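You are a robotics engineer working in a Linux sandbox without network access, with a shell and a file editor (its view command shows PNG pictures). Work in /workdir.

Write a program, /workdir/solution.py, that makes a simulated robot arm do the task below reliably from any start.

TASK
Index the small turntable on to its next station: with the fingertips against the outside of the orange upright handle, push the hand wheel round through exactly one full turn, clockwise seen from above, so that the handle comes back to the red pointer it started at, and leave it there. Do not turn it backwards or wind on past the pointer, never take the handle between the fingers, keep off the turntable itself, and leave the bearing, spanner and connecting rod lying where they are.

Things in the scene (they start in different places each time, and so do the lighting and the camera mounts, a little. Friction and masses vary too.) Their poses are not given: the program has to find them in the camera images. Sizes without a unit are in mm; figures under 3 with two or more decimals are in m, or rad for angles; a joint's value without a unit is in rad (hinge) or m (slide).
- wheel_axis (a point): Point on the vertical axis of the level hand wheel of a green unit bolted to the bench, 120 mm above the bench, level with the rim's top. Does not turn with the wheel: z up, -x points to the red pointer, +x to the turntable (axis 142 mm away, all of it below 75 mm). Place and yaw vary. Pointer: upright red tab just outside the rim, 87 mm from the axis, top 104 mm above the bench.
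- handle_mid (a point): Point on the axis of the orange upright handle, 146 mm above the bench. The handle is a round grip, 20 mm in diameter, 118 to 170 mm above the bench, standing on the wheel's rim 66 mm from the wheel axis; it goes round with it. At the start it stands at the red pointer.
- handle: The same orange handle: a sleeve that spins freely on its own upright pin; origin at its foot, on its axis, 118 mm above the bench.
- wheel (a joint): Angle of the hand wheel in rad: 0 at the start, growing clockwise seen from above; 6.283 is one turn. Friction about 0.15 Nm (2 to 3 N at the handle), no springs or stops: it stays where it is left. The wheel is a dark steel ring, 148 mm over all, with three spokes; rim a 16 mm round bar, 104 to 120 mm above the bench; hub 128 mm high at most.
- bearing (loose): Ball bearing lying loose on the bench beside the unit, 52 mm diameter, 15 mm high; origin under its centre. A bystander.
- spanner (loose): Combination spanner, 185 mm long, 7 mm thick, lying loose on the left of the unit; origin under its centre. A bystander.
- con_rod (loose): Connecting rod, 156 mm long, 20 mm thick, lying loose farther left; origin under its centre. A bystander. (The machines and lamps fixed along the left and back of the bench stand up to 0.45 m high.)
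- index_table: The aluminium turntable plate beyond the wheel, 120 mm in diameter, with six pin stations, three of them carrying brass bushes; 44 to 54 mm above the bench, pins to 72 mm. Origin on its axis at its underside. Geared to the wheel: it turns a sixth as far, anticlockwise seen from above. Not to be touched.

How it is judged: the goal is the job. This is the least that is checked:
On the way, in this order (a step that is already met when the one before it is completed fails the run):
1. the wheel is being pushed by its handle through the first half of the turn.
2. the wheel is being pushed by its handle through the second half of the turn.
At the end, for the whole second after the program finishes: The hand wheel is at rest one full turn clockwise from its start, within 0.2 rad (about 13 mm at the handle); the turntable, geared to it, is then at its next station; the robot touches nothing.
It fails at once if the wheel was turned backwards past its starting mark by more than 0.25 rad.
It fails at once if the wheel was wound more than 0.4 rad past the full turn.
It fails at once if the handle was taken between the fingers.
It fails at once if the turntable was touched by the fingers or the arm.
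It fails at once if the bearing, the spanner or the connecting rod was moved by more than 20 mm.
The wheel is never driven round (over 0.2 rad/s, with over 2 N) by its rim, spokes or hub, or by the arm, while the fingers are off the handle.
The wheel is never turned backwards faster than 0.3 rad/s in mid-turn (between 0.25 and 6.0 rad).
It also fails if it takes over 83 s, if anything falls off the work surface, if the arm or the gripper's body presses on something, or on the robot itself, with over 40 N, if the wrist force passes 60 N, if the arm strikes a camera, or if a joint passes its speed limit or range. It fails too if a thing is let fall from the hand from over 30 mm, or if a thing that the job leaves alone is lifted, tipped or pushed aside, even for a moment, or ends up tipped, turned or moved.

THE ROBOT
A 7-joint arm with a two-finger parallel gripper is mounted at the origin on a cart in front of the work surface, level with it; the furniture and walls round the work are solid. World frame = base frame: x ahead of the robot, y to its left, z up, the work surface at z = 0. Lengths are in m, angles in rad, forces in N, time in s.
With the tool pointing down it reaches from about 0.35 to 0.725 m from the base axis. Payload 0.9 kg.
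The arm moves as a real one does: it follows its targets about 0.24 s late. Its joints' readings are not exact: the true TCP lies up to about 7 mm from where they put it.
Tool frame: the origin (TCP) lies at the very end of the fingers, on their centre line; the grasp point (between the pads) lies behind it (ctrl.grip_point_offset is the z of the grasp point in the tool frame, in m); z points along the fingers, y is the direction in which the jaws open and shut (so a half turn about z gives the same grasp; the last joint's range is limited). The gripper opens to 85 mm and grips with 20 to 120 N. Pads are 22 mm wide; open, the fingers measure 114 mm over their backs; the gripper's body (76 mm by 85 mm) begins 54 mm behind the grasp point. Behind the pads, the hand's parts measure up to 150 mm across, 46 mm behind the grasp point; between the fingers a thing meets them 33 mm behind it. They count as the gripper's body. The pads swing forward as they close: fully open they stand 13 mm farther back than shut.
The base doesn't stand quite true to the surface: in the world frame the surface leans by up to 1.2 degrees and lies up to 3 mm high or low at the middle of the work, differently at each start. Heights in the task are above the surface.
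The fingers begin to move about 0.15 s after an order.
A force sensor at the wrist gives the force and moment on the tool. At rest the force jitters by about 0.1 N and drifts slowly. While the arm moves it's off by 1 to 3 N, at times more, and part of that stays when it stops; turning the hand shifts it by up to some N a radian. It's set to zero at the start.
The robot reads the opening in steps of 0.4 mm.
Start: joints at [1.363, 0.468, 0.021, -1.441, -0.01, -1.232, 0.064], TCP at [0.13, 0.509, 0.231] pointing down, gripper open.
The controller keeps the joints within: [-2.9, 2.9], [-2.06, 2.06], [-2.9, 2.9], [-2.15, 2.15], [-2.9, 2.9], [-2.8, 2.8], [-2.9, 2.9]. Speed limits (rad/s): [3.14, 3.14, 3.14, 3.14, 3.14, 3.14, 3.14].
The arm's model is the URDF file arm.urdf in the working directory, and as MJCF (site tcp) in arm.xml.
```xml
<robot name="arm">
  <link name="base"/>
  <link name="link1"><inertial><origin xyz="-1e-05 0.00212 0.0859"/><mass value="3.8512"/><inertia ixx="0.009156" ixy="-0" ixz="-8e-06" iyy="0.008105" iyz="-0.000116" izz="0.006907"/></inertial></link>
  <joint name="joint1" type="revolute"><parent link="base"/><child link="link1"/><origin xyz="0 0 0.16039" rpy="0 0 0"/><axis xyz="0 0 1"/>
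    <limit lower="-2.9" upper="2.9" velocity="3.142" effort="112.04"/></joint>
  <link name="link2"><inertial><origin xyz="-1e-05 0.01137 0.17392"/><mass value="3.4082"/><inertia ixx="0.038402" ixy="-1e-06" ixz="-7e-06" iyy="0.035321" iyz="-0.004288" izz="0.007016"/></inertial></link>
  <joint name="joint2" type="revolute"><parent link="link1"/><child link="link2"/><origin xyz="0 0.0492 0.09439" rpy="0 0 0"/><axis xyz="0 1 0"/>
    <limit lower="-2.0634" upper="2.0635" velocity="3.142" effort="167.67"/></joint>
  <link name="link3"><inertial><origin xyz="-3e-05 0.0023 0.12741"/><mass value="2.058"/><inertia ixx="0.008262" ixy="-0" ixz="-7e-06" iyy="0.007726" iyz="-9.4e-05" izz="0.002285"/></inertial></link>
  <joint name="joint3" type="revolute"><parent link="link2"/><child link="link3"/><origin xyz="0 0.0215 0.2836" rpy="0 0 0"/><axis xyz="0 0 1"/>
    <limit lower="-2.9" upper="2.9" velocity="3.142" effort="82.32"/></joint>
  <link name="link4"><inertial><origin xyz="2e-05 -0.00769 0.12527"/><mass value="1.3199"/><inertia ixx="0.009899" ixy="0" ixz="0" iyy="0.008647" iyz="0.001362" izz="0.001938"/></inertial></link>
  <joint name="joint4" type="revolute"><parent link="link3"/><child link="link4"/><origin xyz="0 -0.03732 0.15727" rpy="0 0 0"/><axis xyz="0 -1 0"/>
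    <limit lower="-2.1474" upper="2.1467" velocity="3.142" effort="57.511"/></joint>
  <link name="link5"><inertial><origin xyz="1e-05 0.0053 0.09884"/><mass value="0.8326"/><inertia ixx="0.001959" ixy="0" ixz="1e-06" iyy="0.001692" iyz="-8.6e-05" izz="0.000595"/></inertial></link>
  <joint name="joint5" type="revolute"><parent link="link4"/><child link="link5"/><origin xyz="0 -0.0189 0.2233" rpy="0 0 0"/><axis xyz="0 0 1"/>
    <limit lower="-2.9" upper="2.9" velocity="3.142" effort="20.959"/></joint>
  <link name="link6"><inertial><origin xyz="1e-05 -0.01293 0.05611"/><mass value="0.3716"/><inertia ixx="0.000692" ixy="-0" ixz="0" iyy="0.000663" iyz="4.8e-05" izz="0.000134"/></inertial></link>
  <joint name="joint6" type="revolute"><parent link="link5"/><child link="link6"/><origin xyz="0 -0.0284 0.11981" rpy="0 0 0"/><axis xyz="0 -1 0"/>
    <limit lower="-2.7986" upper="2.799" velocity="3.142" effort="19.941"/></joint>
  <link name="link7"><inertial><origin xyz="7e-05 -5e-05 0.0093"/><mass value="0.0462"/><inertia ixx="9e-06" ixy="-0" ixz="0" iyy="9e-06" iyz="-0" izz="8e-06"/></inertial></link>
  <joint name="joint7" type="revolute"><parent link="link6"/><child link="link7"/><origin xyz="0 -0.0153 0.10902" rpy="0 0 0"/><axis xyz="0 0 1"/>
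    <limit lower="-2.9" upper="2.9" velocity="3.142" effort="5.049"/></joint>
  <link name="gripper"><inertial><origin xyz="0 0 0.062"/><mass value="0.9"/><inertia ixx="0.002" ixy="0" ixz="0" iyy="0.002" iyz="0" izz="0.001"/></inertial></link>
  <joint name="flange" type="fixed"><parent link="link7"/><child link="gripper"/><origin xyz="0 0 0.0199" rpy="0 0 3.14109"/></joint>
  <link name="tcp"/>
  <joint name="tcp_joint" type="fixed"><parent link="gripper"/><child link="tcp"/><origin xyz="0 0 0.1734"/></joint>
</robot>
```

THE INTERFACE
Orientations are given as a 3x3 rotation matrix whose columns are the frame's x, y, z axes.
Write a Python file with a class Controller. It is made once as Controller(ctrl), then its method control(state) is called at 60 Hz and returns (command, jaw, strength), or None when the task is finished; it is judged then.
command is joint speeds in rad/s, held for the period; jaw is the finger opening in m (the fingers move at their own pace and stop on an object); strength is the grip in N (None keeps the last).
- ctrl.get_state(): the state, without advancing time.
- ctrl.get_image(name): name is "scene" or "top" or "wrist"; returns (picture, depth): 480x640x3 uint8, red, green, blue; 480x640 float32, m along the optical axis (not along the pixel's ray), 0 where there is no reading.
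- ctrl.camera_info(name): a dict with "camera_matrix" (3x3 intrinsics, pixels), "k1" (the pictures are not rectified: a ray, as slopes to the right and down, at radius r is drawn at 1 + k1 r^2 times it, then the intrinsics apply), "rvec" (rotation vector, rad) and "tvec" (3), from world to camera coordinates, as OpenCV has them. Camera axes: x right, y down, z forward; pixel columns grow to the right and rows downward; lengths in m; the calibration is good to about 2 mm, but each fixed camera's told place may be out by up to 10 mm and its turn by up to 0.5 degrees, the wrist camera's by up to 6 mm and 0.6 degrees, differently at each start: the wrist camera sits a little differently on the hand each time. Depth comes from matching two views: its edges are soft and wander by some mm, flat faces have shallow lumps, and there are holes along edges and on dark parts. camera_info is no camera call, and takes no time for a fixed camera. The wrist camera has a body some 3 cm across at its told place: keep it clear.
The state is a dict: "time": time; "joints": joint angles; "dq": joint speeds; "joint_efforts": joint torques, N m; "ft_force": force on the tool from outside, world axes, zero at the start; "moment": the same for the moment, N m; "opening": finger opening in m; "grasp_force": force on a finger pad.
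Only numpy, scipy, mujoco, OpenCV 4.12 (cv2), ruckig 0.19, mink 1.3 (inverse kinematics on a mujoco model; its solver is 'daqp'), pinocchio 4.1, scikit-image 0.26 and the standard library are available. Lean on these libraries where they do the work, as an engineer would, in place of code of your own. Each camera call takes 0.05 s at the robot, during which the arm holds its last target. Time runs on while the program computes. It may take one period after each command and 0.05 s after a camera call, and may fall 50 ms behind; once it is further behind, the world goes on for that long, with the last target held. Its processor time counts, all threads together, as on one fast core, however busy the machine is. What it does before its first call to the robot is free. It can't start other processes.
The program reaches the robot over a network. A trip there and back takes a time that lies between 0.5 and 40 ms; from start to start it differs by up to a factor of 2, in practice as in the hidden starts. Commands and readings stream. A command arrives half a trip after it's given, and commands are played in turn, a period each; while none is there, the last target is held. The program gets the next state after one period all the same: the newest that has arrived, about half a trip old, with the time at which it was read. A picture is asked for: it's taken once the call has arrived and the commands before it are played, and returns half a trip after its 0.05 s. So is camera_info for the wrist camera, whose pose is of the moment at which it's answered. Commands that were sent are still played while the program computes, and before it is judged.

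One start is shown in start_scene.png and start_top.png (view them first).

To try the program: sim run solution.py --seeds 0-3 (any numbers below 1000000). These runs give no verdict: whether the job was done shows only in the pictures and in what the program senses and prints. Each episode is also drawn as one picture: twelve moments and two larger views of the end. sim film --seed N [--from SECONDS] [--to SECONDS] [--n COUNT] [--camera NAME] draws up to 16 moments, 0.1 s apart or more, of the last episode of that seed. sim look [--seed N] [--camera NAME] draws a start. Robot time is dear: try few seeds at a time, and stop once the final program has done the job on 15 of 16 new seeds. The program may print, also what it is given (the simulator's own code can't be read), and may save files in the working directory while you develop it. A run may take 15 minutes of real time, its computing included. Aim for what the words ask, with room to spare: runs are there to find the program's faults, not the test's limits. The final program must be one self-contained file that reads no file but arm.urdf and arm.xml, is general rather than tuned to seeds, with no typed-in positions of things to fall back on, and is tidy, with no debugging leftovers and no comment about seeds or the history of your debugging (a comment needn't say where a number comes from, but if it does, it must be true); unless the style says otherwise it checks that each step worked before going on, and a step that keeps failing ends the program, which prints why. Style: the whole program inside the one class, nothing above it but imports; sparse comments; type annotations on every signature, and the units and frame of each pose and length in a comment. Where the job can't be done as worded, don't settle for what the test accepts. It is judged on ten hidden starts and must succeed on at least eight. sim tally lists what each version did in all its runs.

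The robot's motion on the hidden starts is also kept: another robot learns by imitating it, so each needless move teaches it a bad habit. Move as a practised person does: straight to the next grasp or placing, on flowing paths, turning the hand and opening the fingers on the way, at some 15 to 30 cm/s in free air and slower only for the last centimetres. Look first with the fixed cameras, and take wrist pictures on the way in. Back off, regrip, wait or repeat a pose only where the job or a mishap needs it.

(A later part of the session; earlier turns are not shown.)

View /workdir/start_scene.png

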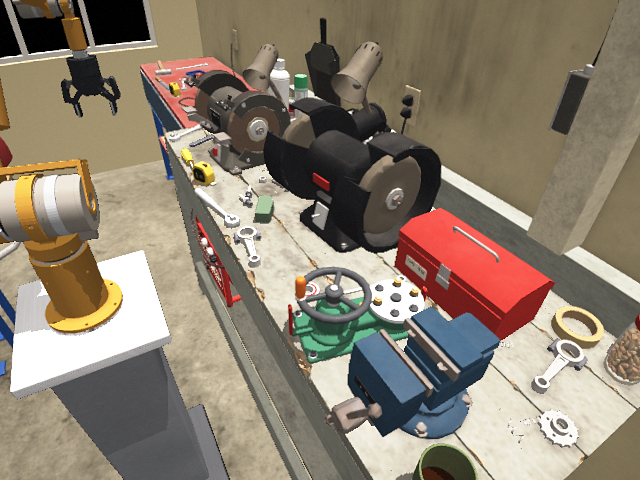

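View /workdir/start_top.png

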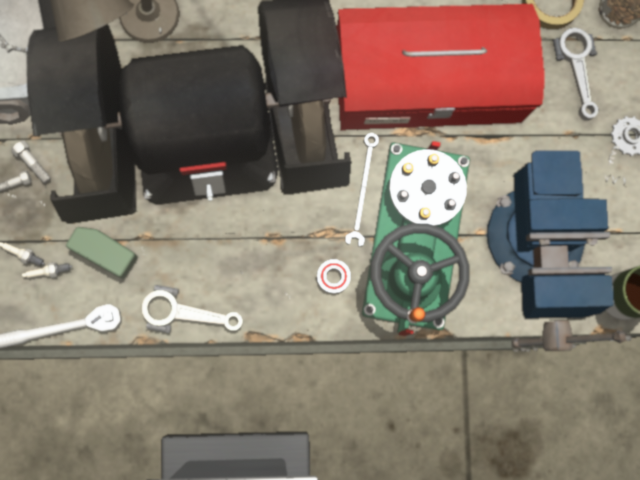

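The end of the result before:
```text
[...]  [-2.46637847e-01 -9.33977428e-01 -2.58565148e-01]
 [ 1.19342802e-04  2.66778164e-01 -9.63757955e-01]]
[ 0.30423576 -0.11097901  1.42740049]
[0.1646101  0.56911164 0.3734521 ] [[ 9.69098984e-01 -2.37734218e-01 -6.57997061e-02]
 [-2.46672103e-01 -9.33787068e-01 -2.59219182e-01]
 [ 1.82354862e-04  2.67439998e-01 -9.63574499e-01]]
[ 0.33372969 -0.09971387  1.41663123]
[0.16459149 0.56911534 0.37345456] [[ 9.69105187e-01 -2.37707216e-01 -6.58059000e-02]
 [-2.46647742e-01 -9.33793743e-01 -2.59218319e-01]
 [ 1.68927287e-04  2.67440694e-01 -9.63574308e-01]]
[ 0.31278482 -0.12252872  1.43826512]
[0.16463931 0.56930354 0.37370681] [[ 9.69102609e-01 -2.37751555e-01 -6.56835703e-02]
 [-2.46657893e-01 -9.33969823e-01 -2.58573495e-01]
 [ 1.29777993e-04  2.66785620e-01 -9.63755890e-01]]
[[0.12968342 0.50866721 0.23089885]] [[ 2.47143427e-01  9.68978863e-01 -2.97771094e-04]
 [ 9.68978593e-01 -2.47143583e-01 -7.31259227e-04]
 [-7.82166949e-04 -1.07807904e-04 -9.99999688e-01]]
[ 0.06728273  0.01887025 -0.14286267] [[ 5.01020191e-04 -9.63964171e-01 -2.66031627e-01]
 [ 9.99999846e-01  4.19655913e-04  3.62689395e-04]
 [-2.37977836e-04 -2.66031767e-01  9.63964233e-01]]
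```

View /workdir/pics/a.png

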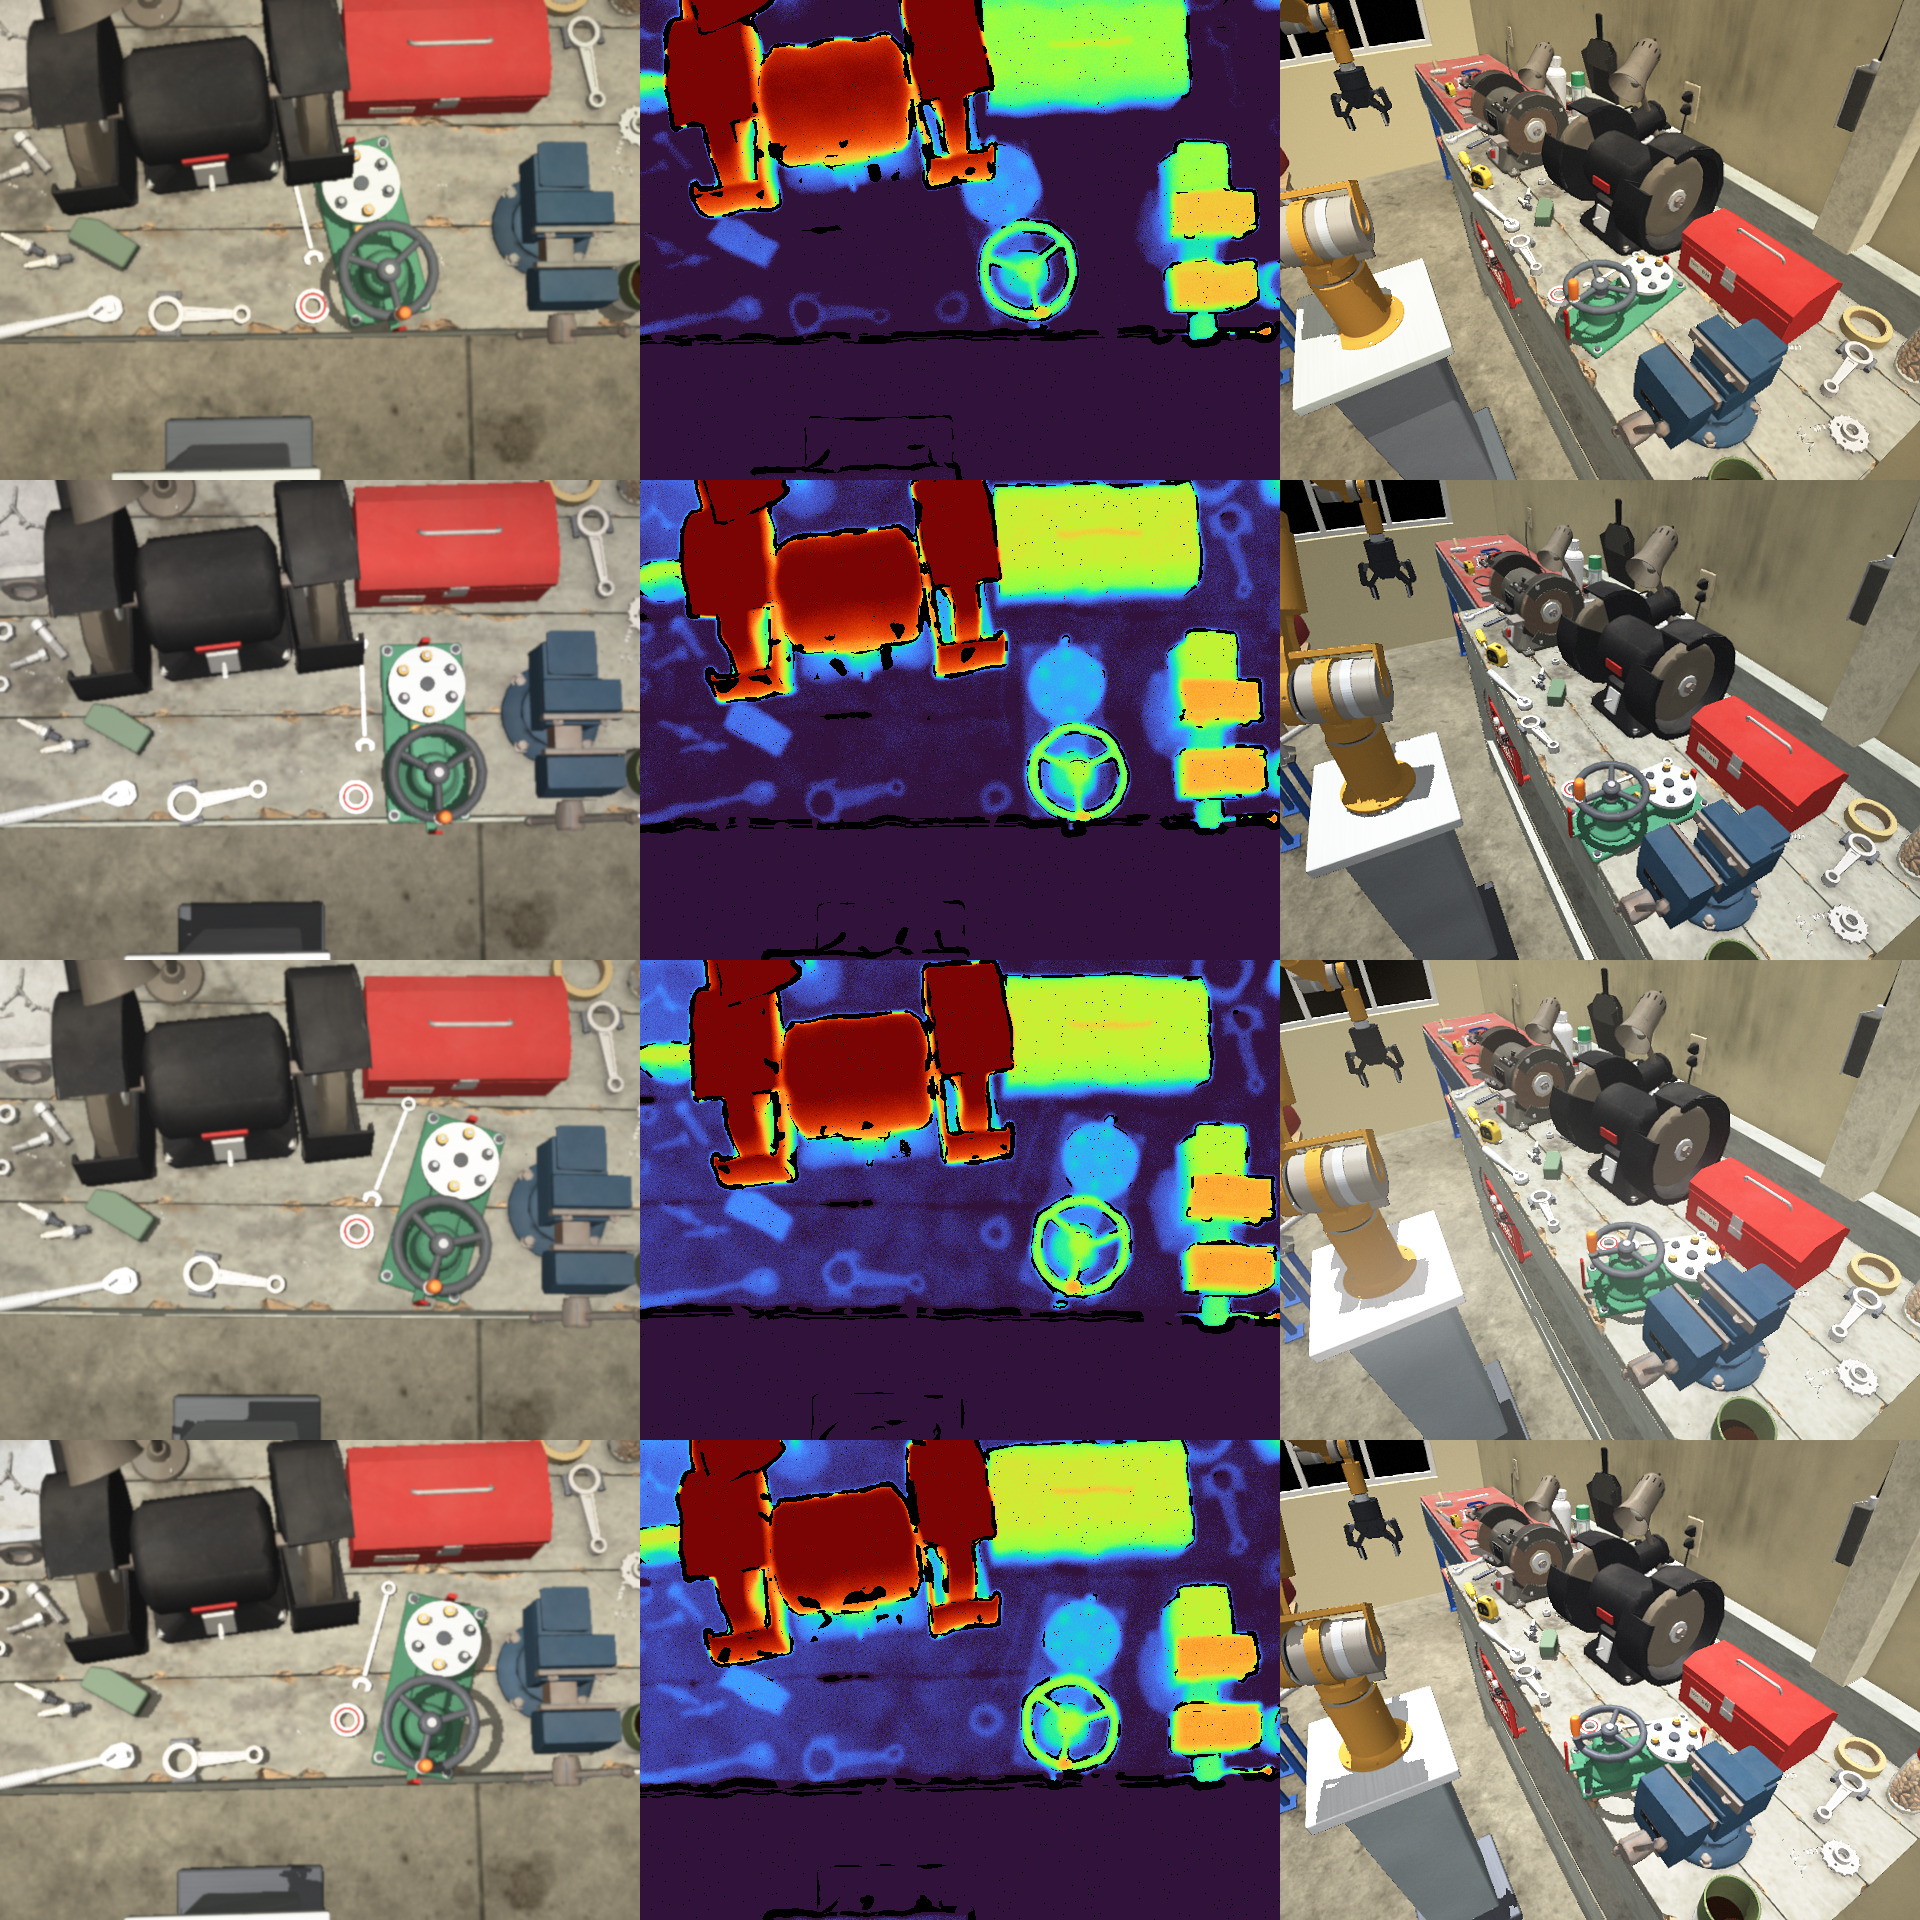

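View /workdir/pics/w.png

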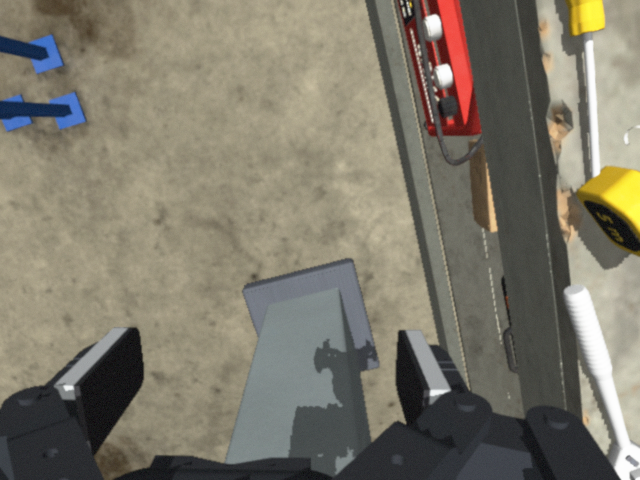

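```bash
cd /workdir; cat > dev/v2.py <<'E'
import pickle,glob,cv2,numpy as np
tiles=[]
for f in sorted(glob.glob('dev/cap_*.pkl')):
    d=pickle.load(open(f,'rb'))
    H=np.full((450,500),-.1)
    for n in ['top','scene']:
        im,dep,ci=d[n]
        R=cv2.Rodrigues(ci['rvec'])[0]
        v,u=np.mgrid[:480,:640]
        xy=cv2.undistortPoints(np.stack([u,v],-1).reshape(-1,1,2).astype(float),ci['camera_matrix'],np.array([ci['k1'],0,0,0])).reshape(480,640,2)
        P=(np.dstack([xy*dep[...,None],dep])-ci['tvec'])@R
        hsv=cv2.cvtColor(im,cv2.COLOR_RGB2HSV)
        m=(hsv[...,0]>6)&(hsv[...,0]<20)&(hsv[...,1]>150)&(hsv[...,2]>100)&(dep>0)&(P[...,2]>.11)&(P[...,2]<.2)&(P[...,0]>.3)&(P[...,1]<0)&(P[...,1]>-.4)&(P[...,0]<.6)
        print(n,m.sum(),np.median(P[m],0),np.percentile(hsv[m],[5,50,95],axis=0).tolist())
        Q=P[dep>0]
        i=((.9-Q[:,0])*500).astype(int);j=((.5-Q[:,1])*500).astype(int);k=(i>=0)&(i<450)&(j>=0)&(j<500)
        np.maximum.at(H,(i[k],j[k]),Q[k,2])
        if n=='top':
            g=Q[(Q[:,0]<.66)&(Q[:,0]>.5)&(Q[:,1]>-.22)&(Q[:,1]<0)&(Q[:,2]>.19)]
            print(' guard',np.percentile(g,[1,50,99],axis=0).round(3).tolist())
    h=cv2.applyColorMap(np.clip(H/.4*255,0,255).astype(np.uint8),cv2.COLORMAP_TURBO)
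    h[::50]=128;h[:,::50]=128
    tiles.append(cv2.resize(h,None,fx=1.6,fy=1.6,interpolation=0))
cv2.imwrite('pics/a.png',np.vstack([np.hstack(tiles[:2]),np.hstack(tiles[2:])]))
E
python dev/v2.py
```

View /workdir/pics/a.png

```text
top 134 [ 0.37713844 -0.26113476  0.14989689] [[10.0, 161.3, 125.65], [12.0, 175.0, 246.0], [16.0, 189.0, 254.0]]
 guard [[0.563, -0.186, 0.191], [0.626, -0.107, 0.226], [0.66, -0.001, 0.297]]
scene 169 [ 0.38463286 -0.27997733  0.14507978] [[11.0, 178.0, 173.4], [11.0, 206.0, 213.0], [18.0, 215.0, 255.0]]
top 108 [ 0.35351683 -0.32464316  0.15018879] [[9.0, 154.0, 129.0], [11.0, 176.5, 241.5], [16.0, 188.0, 255.0]]
 guard [[0.558, -0.207, 0.192], [0.624, -0.089, 0.238], [0.659, -0.002, 0.311]]
scene 172 [ 0.34854404 -0.32189683  0.1378469 ] [[10.0, 173.55, 145.55], [10.0, 205.0, 167.0], [16.44999999999999, 214.45, 255.0]]
top 145 [ 0.39223975 -0.29468447  0.16483921] [[10.0, 153.2, 182.2], [12.0, 174.0, 244.0], [17.0, 185.0, 255.0]]
 guard [[0.569, -0.198, 0.192], [0.625, -0.086, 0.236], [0.66, -0.002, 0.299]]
scene 157 [ 0.38291346 -0.30826869  0.16005779] [[10.0, 159.8, 195.8], [11.0, 174.0, 205.0], [15.0, 180.2, 254.2]]
top 121 [ 0.37385958 -0.2939064   0.1605705 ] [[10.0, 156.0, 169.0], [13.0, 171.0, 251.0], [18.0, 184.0, 255.0]]
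 guard [[0.567, -0.199, 0.192], [0.628, -0.117, 0.239], [0.66, -0.002, 0.301]]
scene 157 [ 0.35890753 -0.29799736  0.14431045] [[10.0, 175.4, 182.8], [11.0, 203.0, 215.0], [12.199999999999989, 215.0, 246.19999999999993]]
```

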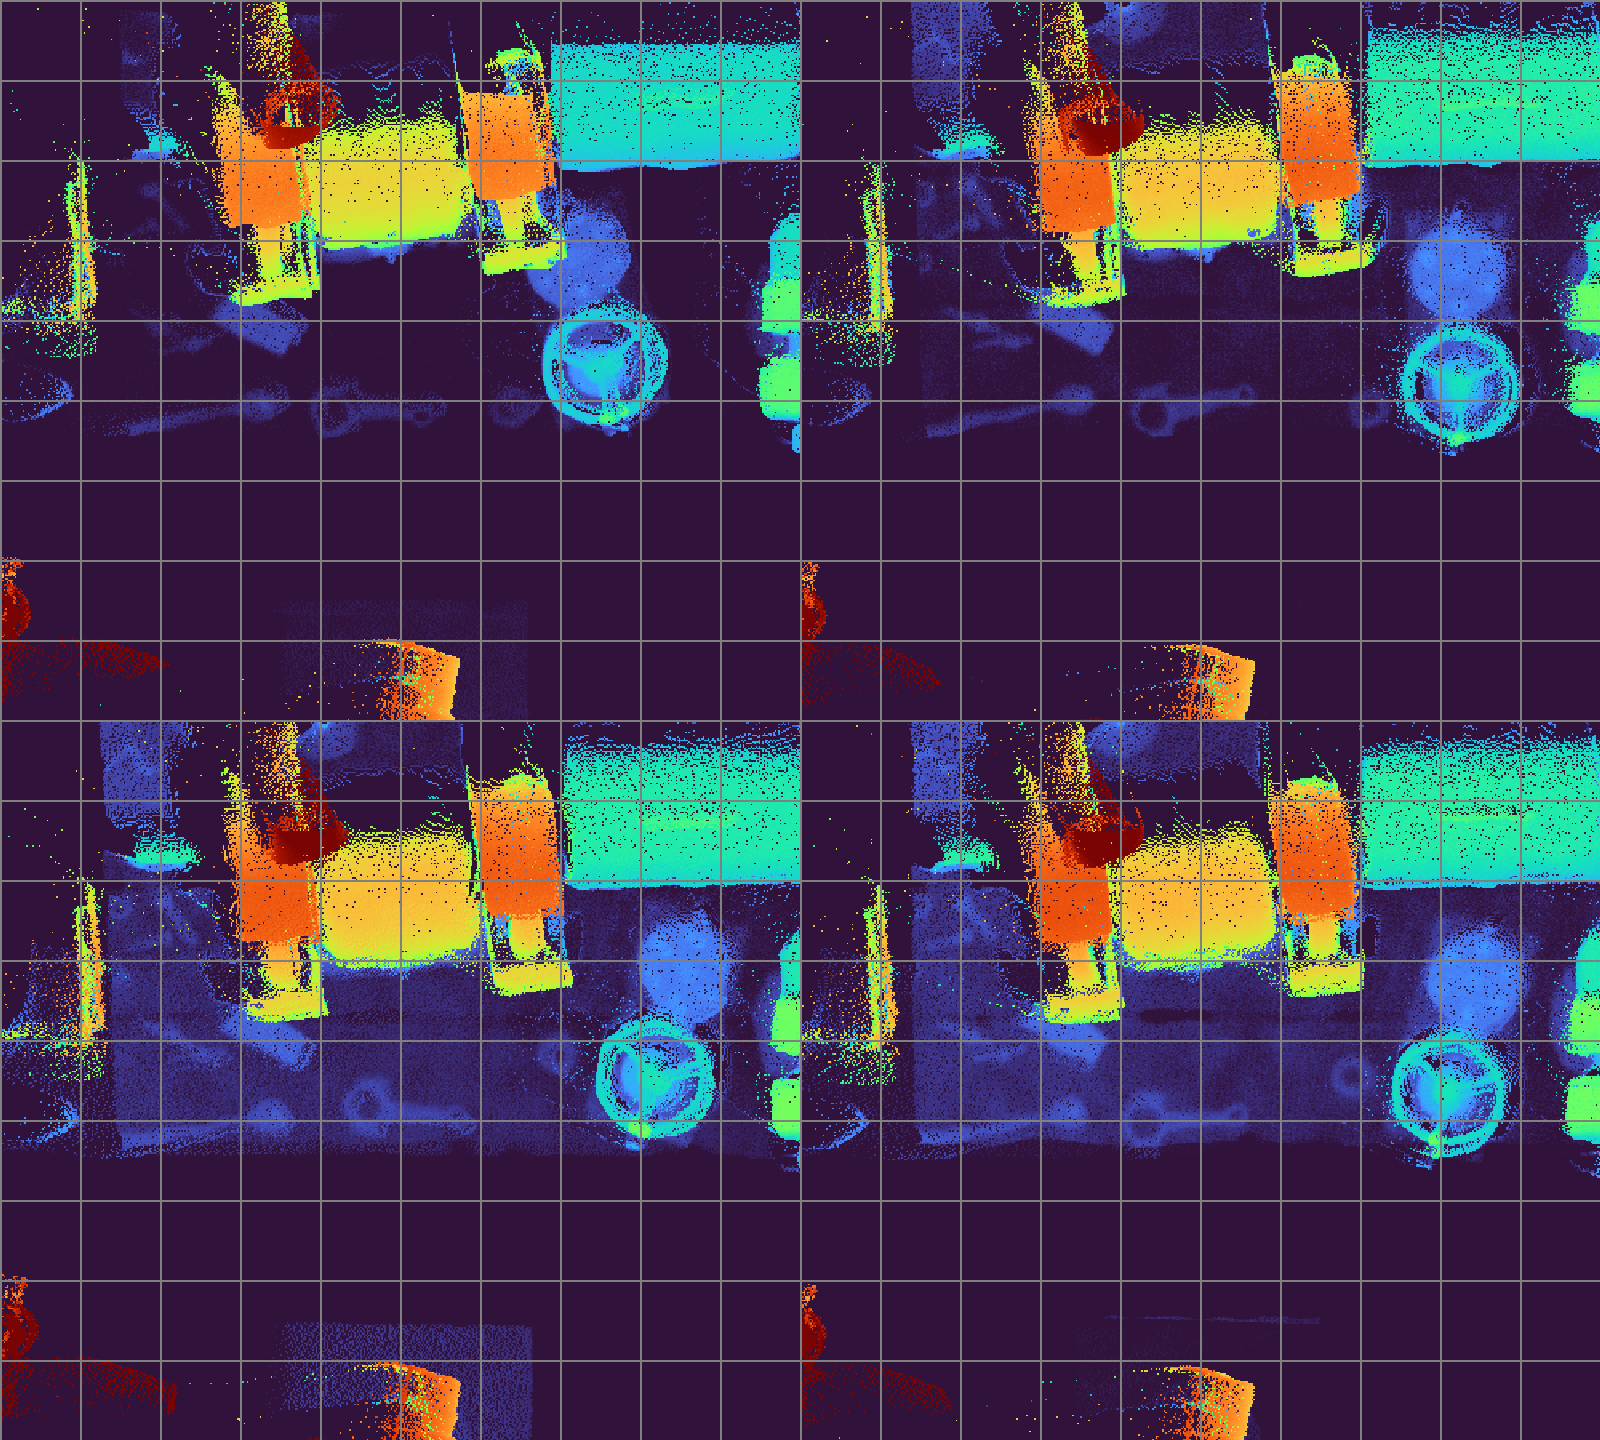

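```bash
cd /workdir; cat > dev/probe.py <<'E'
import numpy as np, pickle, time, mujoco, mink
from scipy.interpolate import CubicSpline
class Controller:
    def __init__(s, ctrl):
        s.m=mujoco.MjModel.from_xml_path('arm.xml'); s.cfg=mink.Configuration(s.m)
        s.c=ctrl; s.log=[]; s.pics=[]
        s.st=ctrl.get_state(); s.cfg.update(s.st['joints'])
        s.task=mink.FrameTask('tcp','site',1.,.3); s.post=mink.PostureTask(s.m,[0,0,.02,0,.02,0,0]); s.post.set_target(s.st['joints'])
        s.g=s.run()
    def pic(s,n):
        t0=s.c.get_state(); im=s.c.get_image(n); t1=s.c.get_state(); ci=s.c.camera_info(n); t2=s.c.get_state()
        s.pics.append((n,im,ci,t0,t1,t2))
    def go(s,p):
        c,n=np.cos(p[3]),np.sin(p[3]); R=np.array([[c,n,0],[n,-c,0],[0,0,-1]])
        s.task.set_target(mink.SE3.from_rotation_and_translation(mink.SO3.from_matrix(R),p[:3]))
        v=mink.solve_ik(s.cfg,[s.task,s.post],1/60,'daqp',1e-6); s.cfg.integrate_inplace(v,1/60)
        s.log.append((s.st,s.cfg.q.copy(),p)); return v
    def run(s):
        s.pic('top'); s.pic('wrist')
        T=s.cfg.get_transform_frame_to_world('tcp','site'); R=T.rotation().as_matrix()
        p0=np.r_[T.translation(),np.arctan2(R[1,0],R[0,0])]
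        P=np.array([p0,[.37,.1,.24,.6],[.375,-.31,.25,0]])
        sp=CubicSpline([0,.53,1],P)
        for i in range(261):
            u=i/260; u=u*u*(3-2*u)
            yield s.go(sp(u))
            if i in (225,245): s.pic('wrist')
        for i in range(50): yield s.go(P[-1])
        s.pic('wrist')
        c=P[-1]+[.066,0,0,0]
        for i in range(241):
            u=i/240; a=2*np.pi*u*u*(3-2*u)
            yield s.go(c+[-.066*np.cos(a),.066*np.sin(a),0,0])
        for i in range(60): yield s.go(P[-1])
        s.pic('wrist'); s.pic('scene')
        pickle.dump((s.log,s.pics),open('/workdir/dev/probe_%d.pkl'%int(time.time()*1000),'wb'))
    def control(s,st):
        s.st=st; v=next(s.g,None)
        return None if v is None else (v,0.,20.)
E
sim run dev/probe.py --seeds 1-2
cat > dev/v3.py <<'E'
import pickle,glob,cv2,numpy as np,mujoco
m=mujoco.MjModel.from_xml_path('arm.xml');dd=mujoco.MjData(m)
def fk(q):
    dd.qpos[:]=q;mujoco.mj_kinematics(m,dd);return dd.site_xpos[0].copy()
rows=[]
for f in sorted(glob.glob('dev/probe_*.pkl')):
    log,pics=pickle.load(open(f,'rb'))
    a=[];b=[]
    for n,(im,dep),ci,t0,t1,t2 in pics:
        print(n,t0['time'],t1['time'],t2['time'],fk(t0['joints']),fk(t1['joints']),fk(t2['joints']))
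    for n,(im,dep),ci,t0,t1,t2 in pics[2:5]:
        a.append(im[...,::-1]);h=cv2.applyColorMap(np.clip((dep-.08)/.32*255,0,255).astype(np.uint8),cv2.COLORMAP_TURBO);h[dep==0]=0;b.append(h)
    rows+=[np.hstack(a),np.hstack(b)]
    t=np.array([l[0]['time'] for l in log]);A=np.array([fk(l[0]['joints']) for l in log]);C=np.array([l[2][:3] for l in log])
    Q=np.array([l[1] for l in log]);print(Q.min(0),Q.max(0))
    cc=np.array([.441,-.31])
    for i in list(range(0,len(log),15)):
        print(i,round(t[i],3),(C[i]*1e3).round(1),(A[i]*1e3).round(1),round(np.linalg.norm(A[i,:2]-cc)*1e3,1),log[i][0]['ft_force'].round(1),round(log[i][0]['opening'],4),round(log[i][0]['grasp_force'],1))
cv2.imwrite('pics/a.png',np.vstack(rows))
E
python dev/v3.py
```

View /workdir/pics/a.png

```text
seed 1: ran (11.92 s, 0.06 s of it while the program computed)
  peaks (forces smoothed over 0.04 s; joint_speed as a share of its limit): {'wrist_N': 0.55, 'joint_speed': 0.24}
seed 2: ran (11.87 s)
  peaks (forces smoothed over 0.04 s; joint_speed as a share of its limit): {'wrist_N': 0.53, 'joint_speed': 0.24}
seed 1 drawn, picture: /workdir/pics/film_6_1.png
seed 2 drawn, picture: /workdir/pics/film_6_2.png
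2 run
top 0.0 0.05 0.05 [0.12961726 0.508429   0.23071257] [0.12964259 0.50855133 0.23081266] [0.12964259 0.50855133 0.23081266]
wrist 0.05 0.1 0.1 [0.12964259 0.50855133 0.23081266] [0.12965859 0.50862747 0.23087882] [0.12965859 0.50862747 0.23087882]
wrist 3.8667 3.925 3.925 [ 0.38879036 -0.22356364  0.24954913] [ 0.38734613 -0.23425433  0.24982191] [ 0.38734613 -0.23425433  0.24982191]
wrist 4.2583 4.3083 4.3083 [ 0.38126963 -0.27794415  0.25025355] [ 0.38035583 -0.28347235  0.25021654] [ 0.38035583 -0.28347235  0.25021654]
wrist 5.3917 5.4417 5.4417 [ 0.37523736 -0.31015207  0.25055701] [ 0.37523225 -0.31016884  0.25055678] [ 0.37523225 -0.31016884  0.25055678]
wrist 10.4583 10.5167 10.5167 [ 0.37520477 -0.31023149  0.25054272] [ 0.37520508 -0.31023181  0.25054825] [ 0.37520508 -0.31023181  0.25054825]
scene 10.5167 10.5667 10.5667 [ 0.37520508 -0.31023181  0.25054825] [ 0.37520891 -0.3102298   0.2505515 ] [ 0.37520891 -0.3102298   0.2505515 ]
[-0.69380422  0.16085519  0.01932854 -1.85410826 -0.01172736 -1.41076278
 -0.67252195] [ 1.36353932  0.64285514  0.02161545 -1.08807515 -0.00385282 -1.12368816
  0.06452232]
0 0.0 [129.6 508.4 230.7] [129.6 508.4 230.7] 875.7 [0. 0. 0.] 0.0853 0.0
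15 0.35 [136.2 501.5 230.9] [129.8 508.8 231.9] 876.0 [-0.5  0.1  0.3] 0.0734 0.0
30 0.6 [154.4 481.9 231.3] [137.8 500.7 232. ] 865.5 [-0.3  0.6  0.1] 0.0362 0.0
45 0.85 [181.5 450.8 232. ] [156.8 480.2 232.1] 839.8 [-1.  -0.3 -0.7] 0.0004 0.0
60 1.1 [214.6 409.7 232.9] [184.3 449.1 232.8] 801.3 [-1.9  0.3 -0.1] 0.0 0.0
75 1.35 [250.4 359.8 234. ] [217.5 408.1 233.8] 752.0 [-0.5  0.1  0.9] 0.0 0.0
90 1.6 [286.1 302.5 235.3] [253.1 358.3 235. ] 694.2 [-1.6  2.7 -1.9] 0.0 0.0
105 1.85 [319.1 239.2 236.7] [288.6 301.  236.3] 629.8 [0.3 0.7 3.8] 0.0 0.0
120 2.1 [347.4 171.4 238.3] [321.3 237.8 237.7] 560.7 [-0.8  0.3 -0.4] 0.0 0.0
135 2.35 [369.7 101.  240. ] [349.3 170.2 239.2] 488.9 [-0.9  0.6  1.2] 0.0 0.0
150 2.6 [385.3  29.6 241.7] [372.  100.2 240.8] 416.0 [-1.8  1.1  1.4] 0.0 0.0
165 2.85 [394.2 -40.6 243.4] [385.2  28.7 242.6] 343.2 [-0.4 -0.5  0.1] 0.0 0.0
180 3.1 [ 397.  -107.4  245. ] [393.8 -40.9 244.8] 273.2 [-1.2 -0.8 -0.6] 0.0 0.0
195 3.35 [ 395.1 -168.7  246.5] [ 396.4 -107.2  246.5] 207.7 [-3.4 -1.6 -0.9] 0.0 0.0
210 3.6 [ 390.  -222.   247.8] [ 394.3 -167.8  248.1] 149.7 [-1.8 -0.4 -2.1] 0.0 0.0
225 3.85 [ 383.7 -264.7  248.9] [ 389.2 -220.4  249.5] 103.5 [-1.1  0.6 -1.5] 0.0 0.0
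240 4.158 [ 378.2 -294.5  249.6] [ 382.9 -265.9  250.3] 72.9 [-1.2  0.2  0.7] 0.0 0.0
255 4.458 [ 375.2 -309.   250. ] [ 378.  -296.   250.2] 64.5 [-2.   0.   0.2] 0.0 0.0
270 4.708 [ 375. -310.  250.] [ 375.7 -307.3  250.5] 65.4 [-1.5 -0.9 -0.1] 0.0 0.0
285 4.958 [ 375. -310.  250.] [ 375.3 -309.7  250.6] 65.7 [-2.1 -0.   0.1] 0.0 0.0
300 5.208 [ 375. -310.  250.] [ 375.3 -310.1  250.6] 65.7 [-1.9  0.1  0.1] 0.0 0.0
315 5.508 [ 375.  -309.7  250. ] [ 375.2 -310.2  250.5] 65.8 [-1.9  0.1  0.1] 0.0 0.0
330 5.758 [ 375.4 -302.6  250. ] [ 375.2 -310.2  250.6] 65.8 [-2.1  0.3  0. ] 0.0 0.0
345 6.008 [ 378.8 -287.8  250. ] [ 375.4 -302.7  249.7] 66.0 [-2.3 -0.1  0.4] 0.0 0.0
360 6.258 [ 389.6 -268.6  250. ] [ 380.  -287.3  250.5] 65.1 [-1.8  0.6  0.9] 0.0 0.0
375 6.508 [ 411.2 -251.1  250. ] [ 391.2 -268.5  250.7] 64.8 [-1.8 -0.5 -0.2] 0.0 0.0
390 6.758 [ 442.5 -244.   250. ] [ 413.2 -252.4  251.6] 63.9 [-1.8  0.   0.6] 0.0 0.0
405 7.008 [ 476.4 -254.3  250. ] [ 444.2 -246.5  250.9] 63.6 [-2.9  0.3 -0.4] 0.0 0.0
420 7.258 [ 501.  -282.4  250. ] [ 477.  -256.1  250.9] 64.9 [-2.1 -0.6 -0.4] 0.0 0.0
435 7.508 [ 506.2 -320.3  250. ] [ 501.6 -280.6  250.6] 67.4 [-1.9 -0.9  0.7] 0.0 0.0
450 7.758 [ 489.7 -354.5  250. ] [ 506.4 -316.6  250.2] 65.8 [-1.5 -1.9  2. ] 0.0 0.0
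465 8.008 [ 458.7 -373.6  250. ] [ 489.  -351.9  250.2] 63.7 [-2.7  0.6  1.4] 0.0 0.0
480 8.258 [ 424.9 -374.   250. ] [ 458.3 -371.   249.5] 63.5 [-2.3 -0.3 -0. ] 0.0 0.0
495 8.508 [ 398.3 -360.3  250. ] [ 425.8 -372.2  250.3] 64.0 [-1.7 -0.3 -0.3] 0.0 0.0
510 8.758 [ 382.7 -340.9  250. ] [ 399.8 -359.8  250.6] 64.6 [-1.1 -0.3 -0.2] 0.0 0.0
525 9.008 [ 376.4 -323.5  250. ] [ 382.5 -343.4  250.7] 67.4 [-2.9 -0.1 -1. ] 0.0 0.0
540 9.258 [ 375.  -312.5  250. ] [ 376.9 -325.3  250.7] 65.9 [-1.6  0.4  0.3] 0.0 0.0
555 9.508 [ 375. -310.  250.] [ 375.6 -314.1  250.6] 65.5 [-2.1  0.  -0.2] 0.0 0.0
570 9.758 [ 375. -310.  250.] [ 375.3 -310.9  250.5] 65.7 [-1.9  0.   0.3] 0.0 0.0
585 10.008 [ 375. -310.  250.] [ 375.2 -310.4  250.5] 65.8 [-2.   0.   0.1] 0.0 0.0
600 10.258 [ 375. -310.  250.] [ 375.2 -310.3  250.5] 65.8 [-1.9  0.1  0.1] 0.0 0.0
top 0.0 0.05 0.05 [0.1296256  0.50841452 0.23069491] [0.1296577  0.50853023 0.23079331] [0.1296577  0.50853023 0.23079331]
wrist 0.05 0.1 0.1 [0.1296577  0.50853023 0.23079331] [0.12967583 0.50861754 0.23086227] [0.12967583 0.50861754 0.23086227]
wrist 3.8667 3.925 3.925 [ 0.38882345 -0.22352908  0.24957104] [ 0.3873818  -0.23422071  0.24984589] [ 0.3873818  -0.23422071  0.24984589]
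wrist 4.2583 4.3083 4.3083 [ 0.38129551 -0.27792666  0.25027354] [ 0.38038318 -0.28345673  0.25023148] [ 0.38038318 -0.28345673  0.25023148]
wrist 5.3917 5.4417 5.4417 [ 0.37525995 -0.31014647  0.2505727 ] [ 0.37524874 -0.31016235  0.25057103] [ 0.37524874 -0.31016235  0.25057103]
wrist 10.4583 10.5167 10.5167 [ 0.37522758 -0.31022908  0.25056283] [ 0.3752277  -0.31022776  0.25056575] [ 0.3752277  -0.31022776  0.25056575]
scene 10.5167 10.5667 10.5667 [ 0.3752277  -0.31022776  0.25056575] [ 0.37522412 -0.31022598  0.25056442] [ 0.37522412 -0.31022598  0.25056442]
[-0.69380459  0.16085525  0.01933013 -1.85410808 -0.01172836 -1.4107627
 -0.67252165] [ 1.36351764  0.64285485  0.02161343 -1.08807553 -0.00385242 -1.12368262
  0.06451546]
0 0.0 [129.6 508.4 230.7] [129.6 508.4 230.7] 875.6 [0. 0. 0.] 0.0853 0.0
15 0.35 [136.2 501.5 230.8] [129.8 508.8 231.9] 876.0 [-0.7 -0.2 -0.3] 0.0734 0.0
30 0.6 [154.4 481.9 231.3] [137.7 500.7 232. ] 865.5 [-0.9  0.6  0.1] 0.0362 0.0
45 0.85 [181.5 450.8 232. ] [156.8 480.3 232.1] 839.8 [0.  0.  0.2] 0.0004 0.0
60 1.1 [214.6 409.7 232.9] [184.3 449.1 232.8] 801.3 [ 0.3 -0.1  0.8] 0.0 0.0
75 1.35 [250.4 359.8 234. ] [217.5 408.1 233.8] 752.1 [-1.7 -0.4 -1.9] 0.0 0.0
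90 1.6 [286.1 302.5 235.3] [253.1 358.3 235. ] 694.2 [ 0.3  1.6 -0.6] 0.0 0.0
105 1.85 [319.1 239.2 236.7] [288.6 301.1 236.3] 629.8 [ 0.4  0.3 -0.8] 0.0 0.0
120 2.1 [347.4 171.4 238.3] [321.3 237.8 237.7] 560.8 [ 0.8  0.3 -1. ] 0.0 0.0
135 2.35 [369.7 101.  240. ] [349.3 170.3 239.2] 488.9 [0.  1.2 0.4] 0.0 0.0
150 2.6 [385.3  29.6 241.7] [372.  100.2 240.9] 416.0 [0.3 0.3 0.6] 0.0 0.0
165 2.85 [394.2 -40.6 243.4] [385.2  28.7 242.6] 343.3 [-1.5  0.7 -0. ] 0.0 0.0
180 3.1 [ 397.  -107.4  245. ] [393.8 -40.9 244.8] 273.2 [ 0.1  0.5 -0.7] 0.0 0.0
195 3.35 [ 395.1 -168.7  246.5] [ 396.4 -107.1  246.5] 207.7 [ 0.7 -1.7  1.4] 0.0 0.0
210 3.6 [ 390.  -222.   247.8] [ 394.4 -167.7  248.1] 149.7 [-1.  -0.5  0.6] 0.0 0.0
225 3.85 [ 383.7 -264.7  248.9] [ 389.2 -220.4  249.5] 103.5 [-1.6 -0.3  2.3] 0.0 0.0
240 4.158 [ 378.2 -294.5  249.6] [ 383.  -265.9  250.3] 72.9 [-2.6  0.3  0.7] 0.0 0.0
255 4.458 [ 375.2 -309.   250. ] [ 378.  -296.   250.2] 64.5 [-1.2  0.4  0.3] 0.0 0.0
270 4.708 [ 375. -310.  250.] [ 375.7 -307.3  250.5] 65.3 [-0.6 -1.   0.7] 0.0 0.0
285 4.958 [ 375. -310.  250.] [ 375.3 -309.7  250.6] 65.7 [-0.7 -0.3 -0.1] 0.0 0.0
300 5.208 [ 375. -310.  250.] [ 375.3 -310.1  250.6] 65.7 [-0.6 -0.4  0.1] 0.0 0.0
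315 5.508 [ 375.  -309.7  250. ] [ 375.2 -310.2  250.6] 65.8 [-0.7 -0.3  0.2] 0.0 0.0
330 5.758 [ 375.4 -302.6  250. ] [ 375.2 -310.2  250.6] 65.8 [-0.4 -0.4  0.2] 0.0 0.0
345 6.008 [ 378.8 -287.8  250. ] [ 375.4 -302.7  249.7] 66.0 [-1.  -0.8 -0.3] 0.0 0.0
360 6.258 [ 389.6 -268.6  250. ] [ 380.  -287.3  250.6] 65.1 [-0.9 -1.7  0.4] 0.0 0.0
375 6.508 [ 411.2 -251.1  250. ] [ 391.3 -268.5  250.7] 64.8 [-0.4 -0.6  0.3] 0.0 0.0
390 6.758 [ 442.5 -244.   250. ] [ 413.2 -252.4  251.6] 63.9 [0.6 0.1 0.2] 0.0 0.0
405 7.008 [ 476.4 -254.3  250. ] [ 444.2 -246.5  250.9] 63.6 [ 0.1 -0.   0. ] 0.0 0.0
420 7.258 [ 501.  -282.4  250. ] [ 477.  -256.1  250.9] 64.9 [-0.5 -0.9  0.9] 0.0 0.0
435 7.508 [ 506.2 -320.3  250. ] [ 501.7 -280.5  250.7] 67.4 [ 1.  -0.1 -0.6] 0.0 0.0
450 7.758 [ 489.7 -354.5  250. ] [ 506.5 -316.6  250.2] 65.8 [-1.6  0.1 -0.9] 0.0 0.0
465 8.008 [ 458.7 -373.6  250. ] [ 489.1 -351.9  250.2] 63.8 [-0.7 -0.3  1.7] 0.0 0.0
480 8.258 [ 424.9 -374.   250. ] [ 458.4 -371.   249.5] 63.5 [-0.3 -0.1 -0.3] 0.0 0.0
495 8.508 [ 398.3 -360.3  250. ] [ 425.8 -372.2  250.3] 64.0 [-0.6 -1.  -0.1] 0.0 0.0
510 8.758 [ 382.7 -340.9  250. ] [ 399.8 -359.8  250.6] 64.6 [ 0.2 -0.1 -0.5] 0.0 0.0
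525 9.008 [ 376.4 -323.5  250. ] [ 382.5 -343.4  250.7] 67.3 [-2.  -0.   0.4] 0.0 0.0
540 9.258 [ 375.  -312.5  250. ] [ 376.9 -325.4  250.8] 65.9 [-0.3  0.1 -0.5] 0.0 0.0
555 9.508 [ 375. -310.  250.] [ 375.6 -314.1  250.6] 65.5 [-1.  -0.9 -0.2] 0.0 0.0
570 9.758 [ 375. -310.  250.] [ 375.3 -310.9  250.5] 65.7 [-0.7 -0.5  0.1] 0.0 0.0
585 10.008 [ 375. -310.  250.] [ 375.2 -310.4  250.5] 65.8 [-0.7 -0.3  0.2] 0.0 0.0
600 10.258 [ 375. -310.  250.] [ 375.2 -310.3  250.6] 65.8 [-0.6 -0.5  0.1] 0.0 0.0
```

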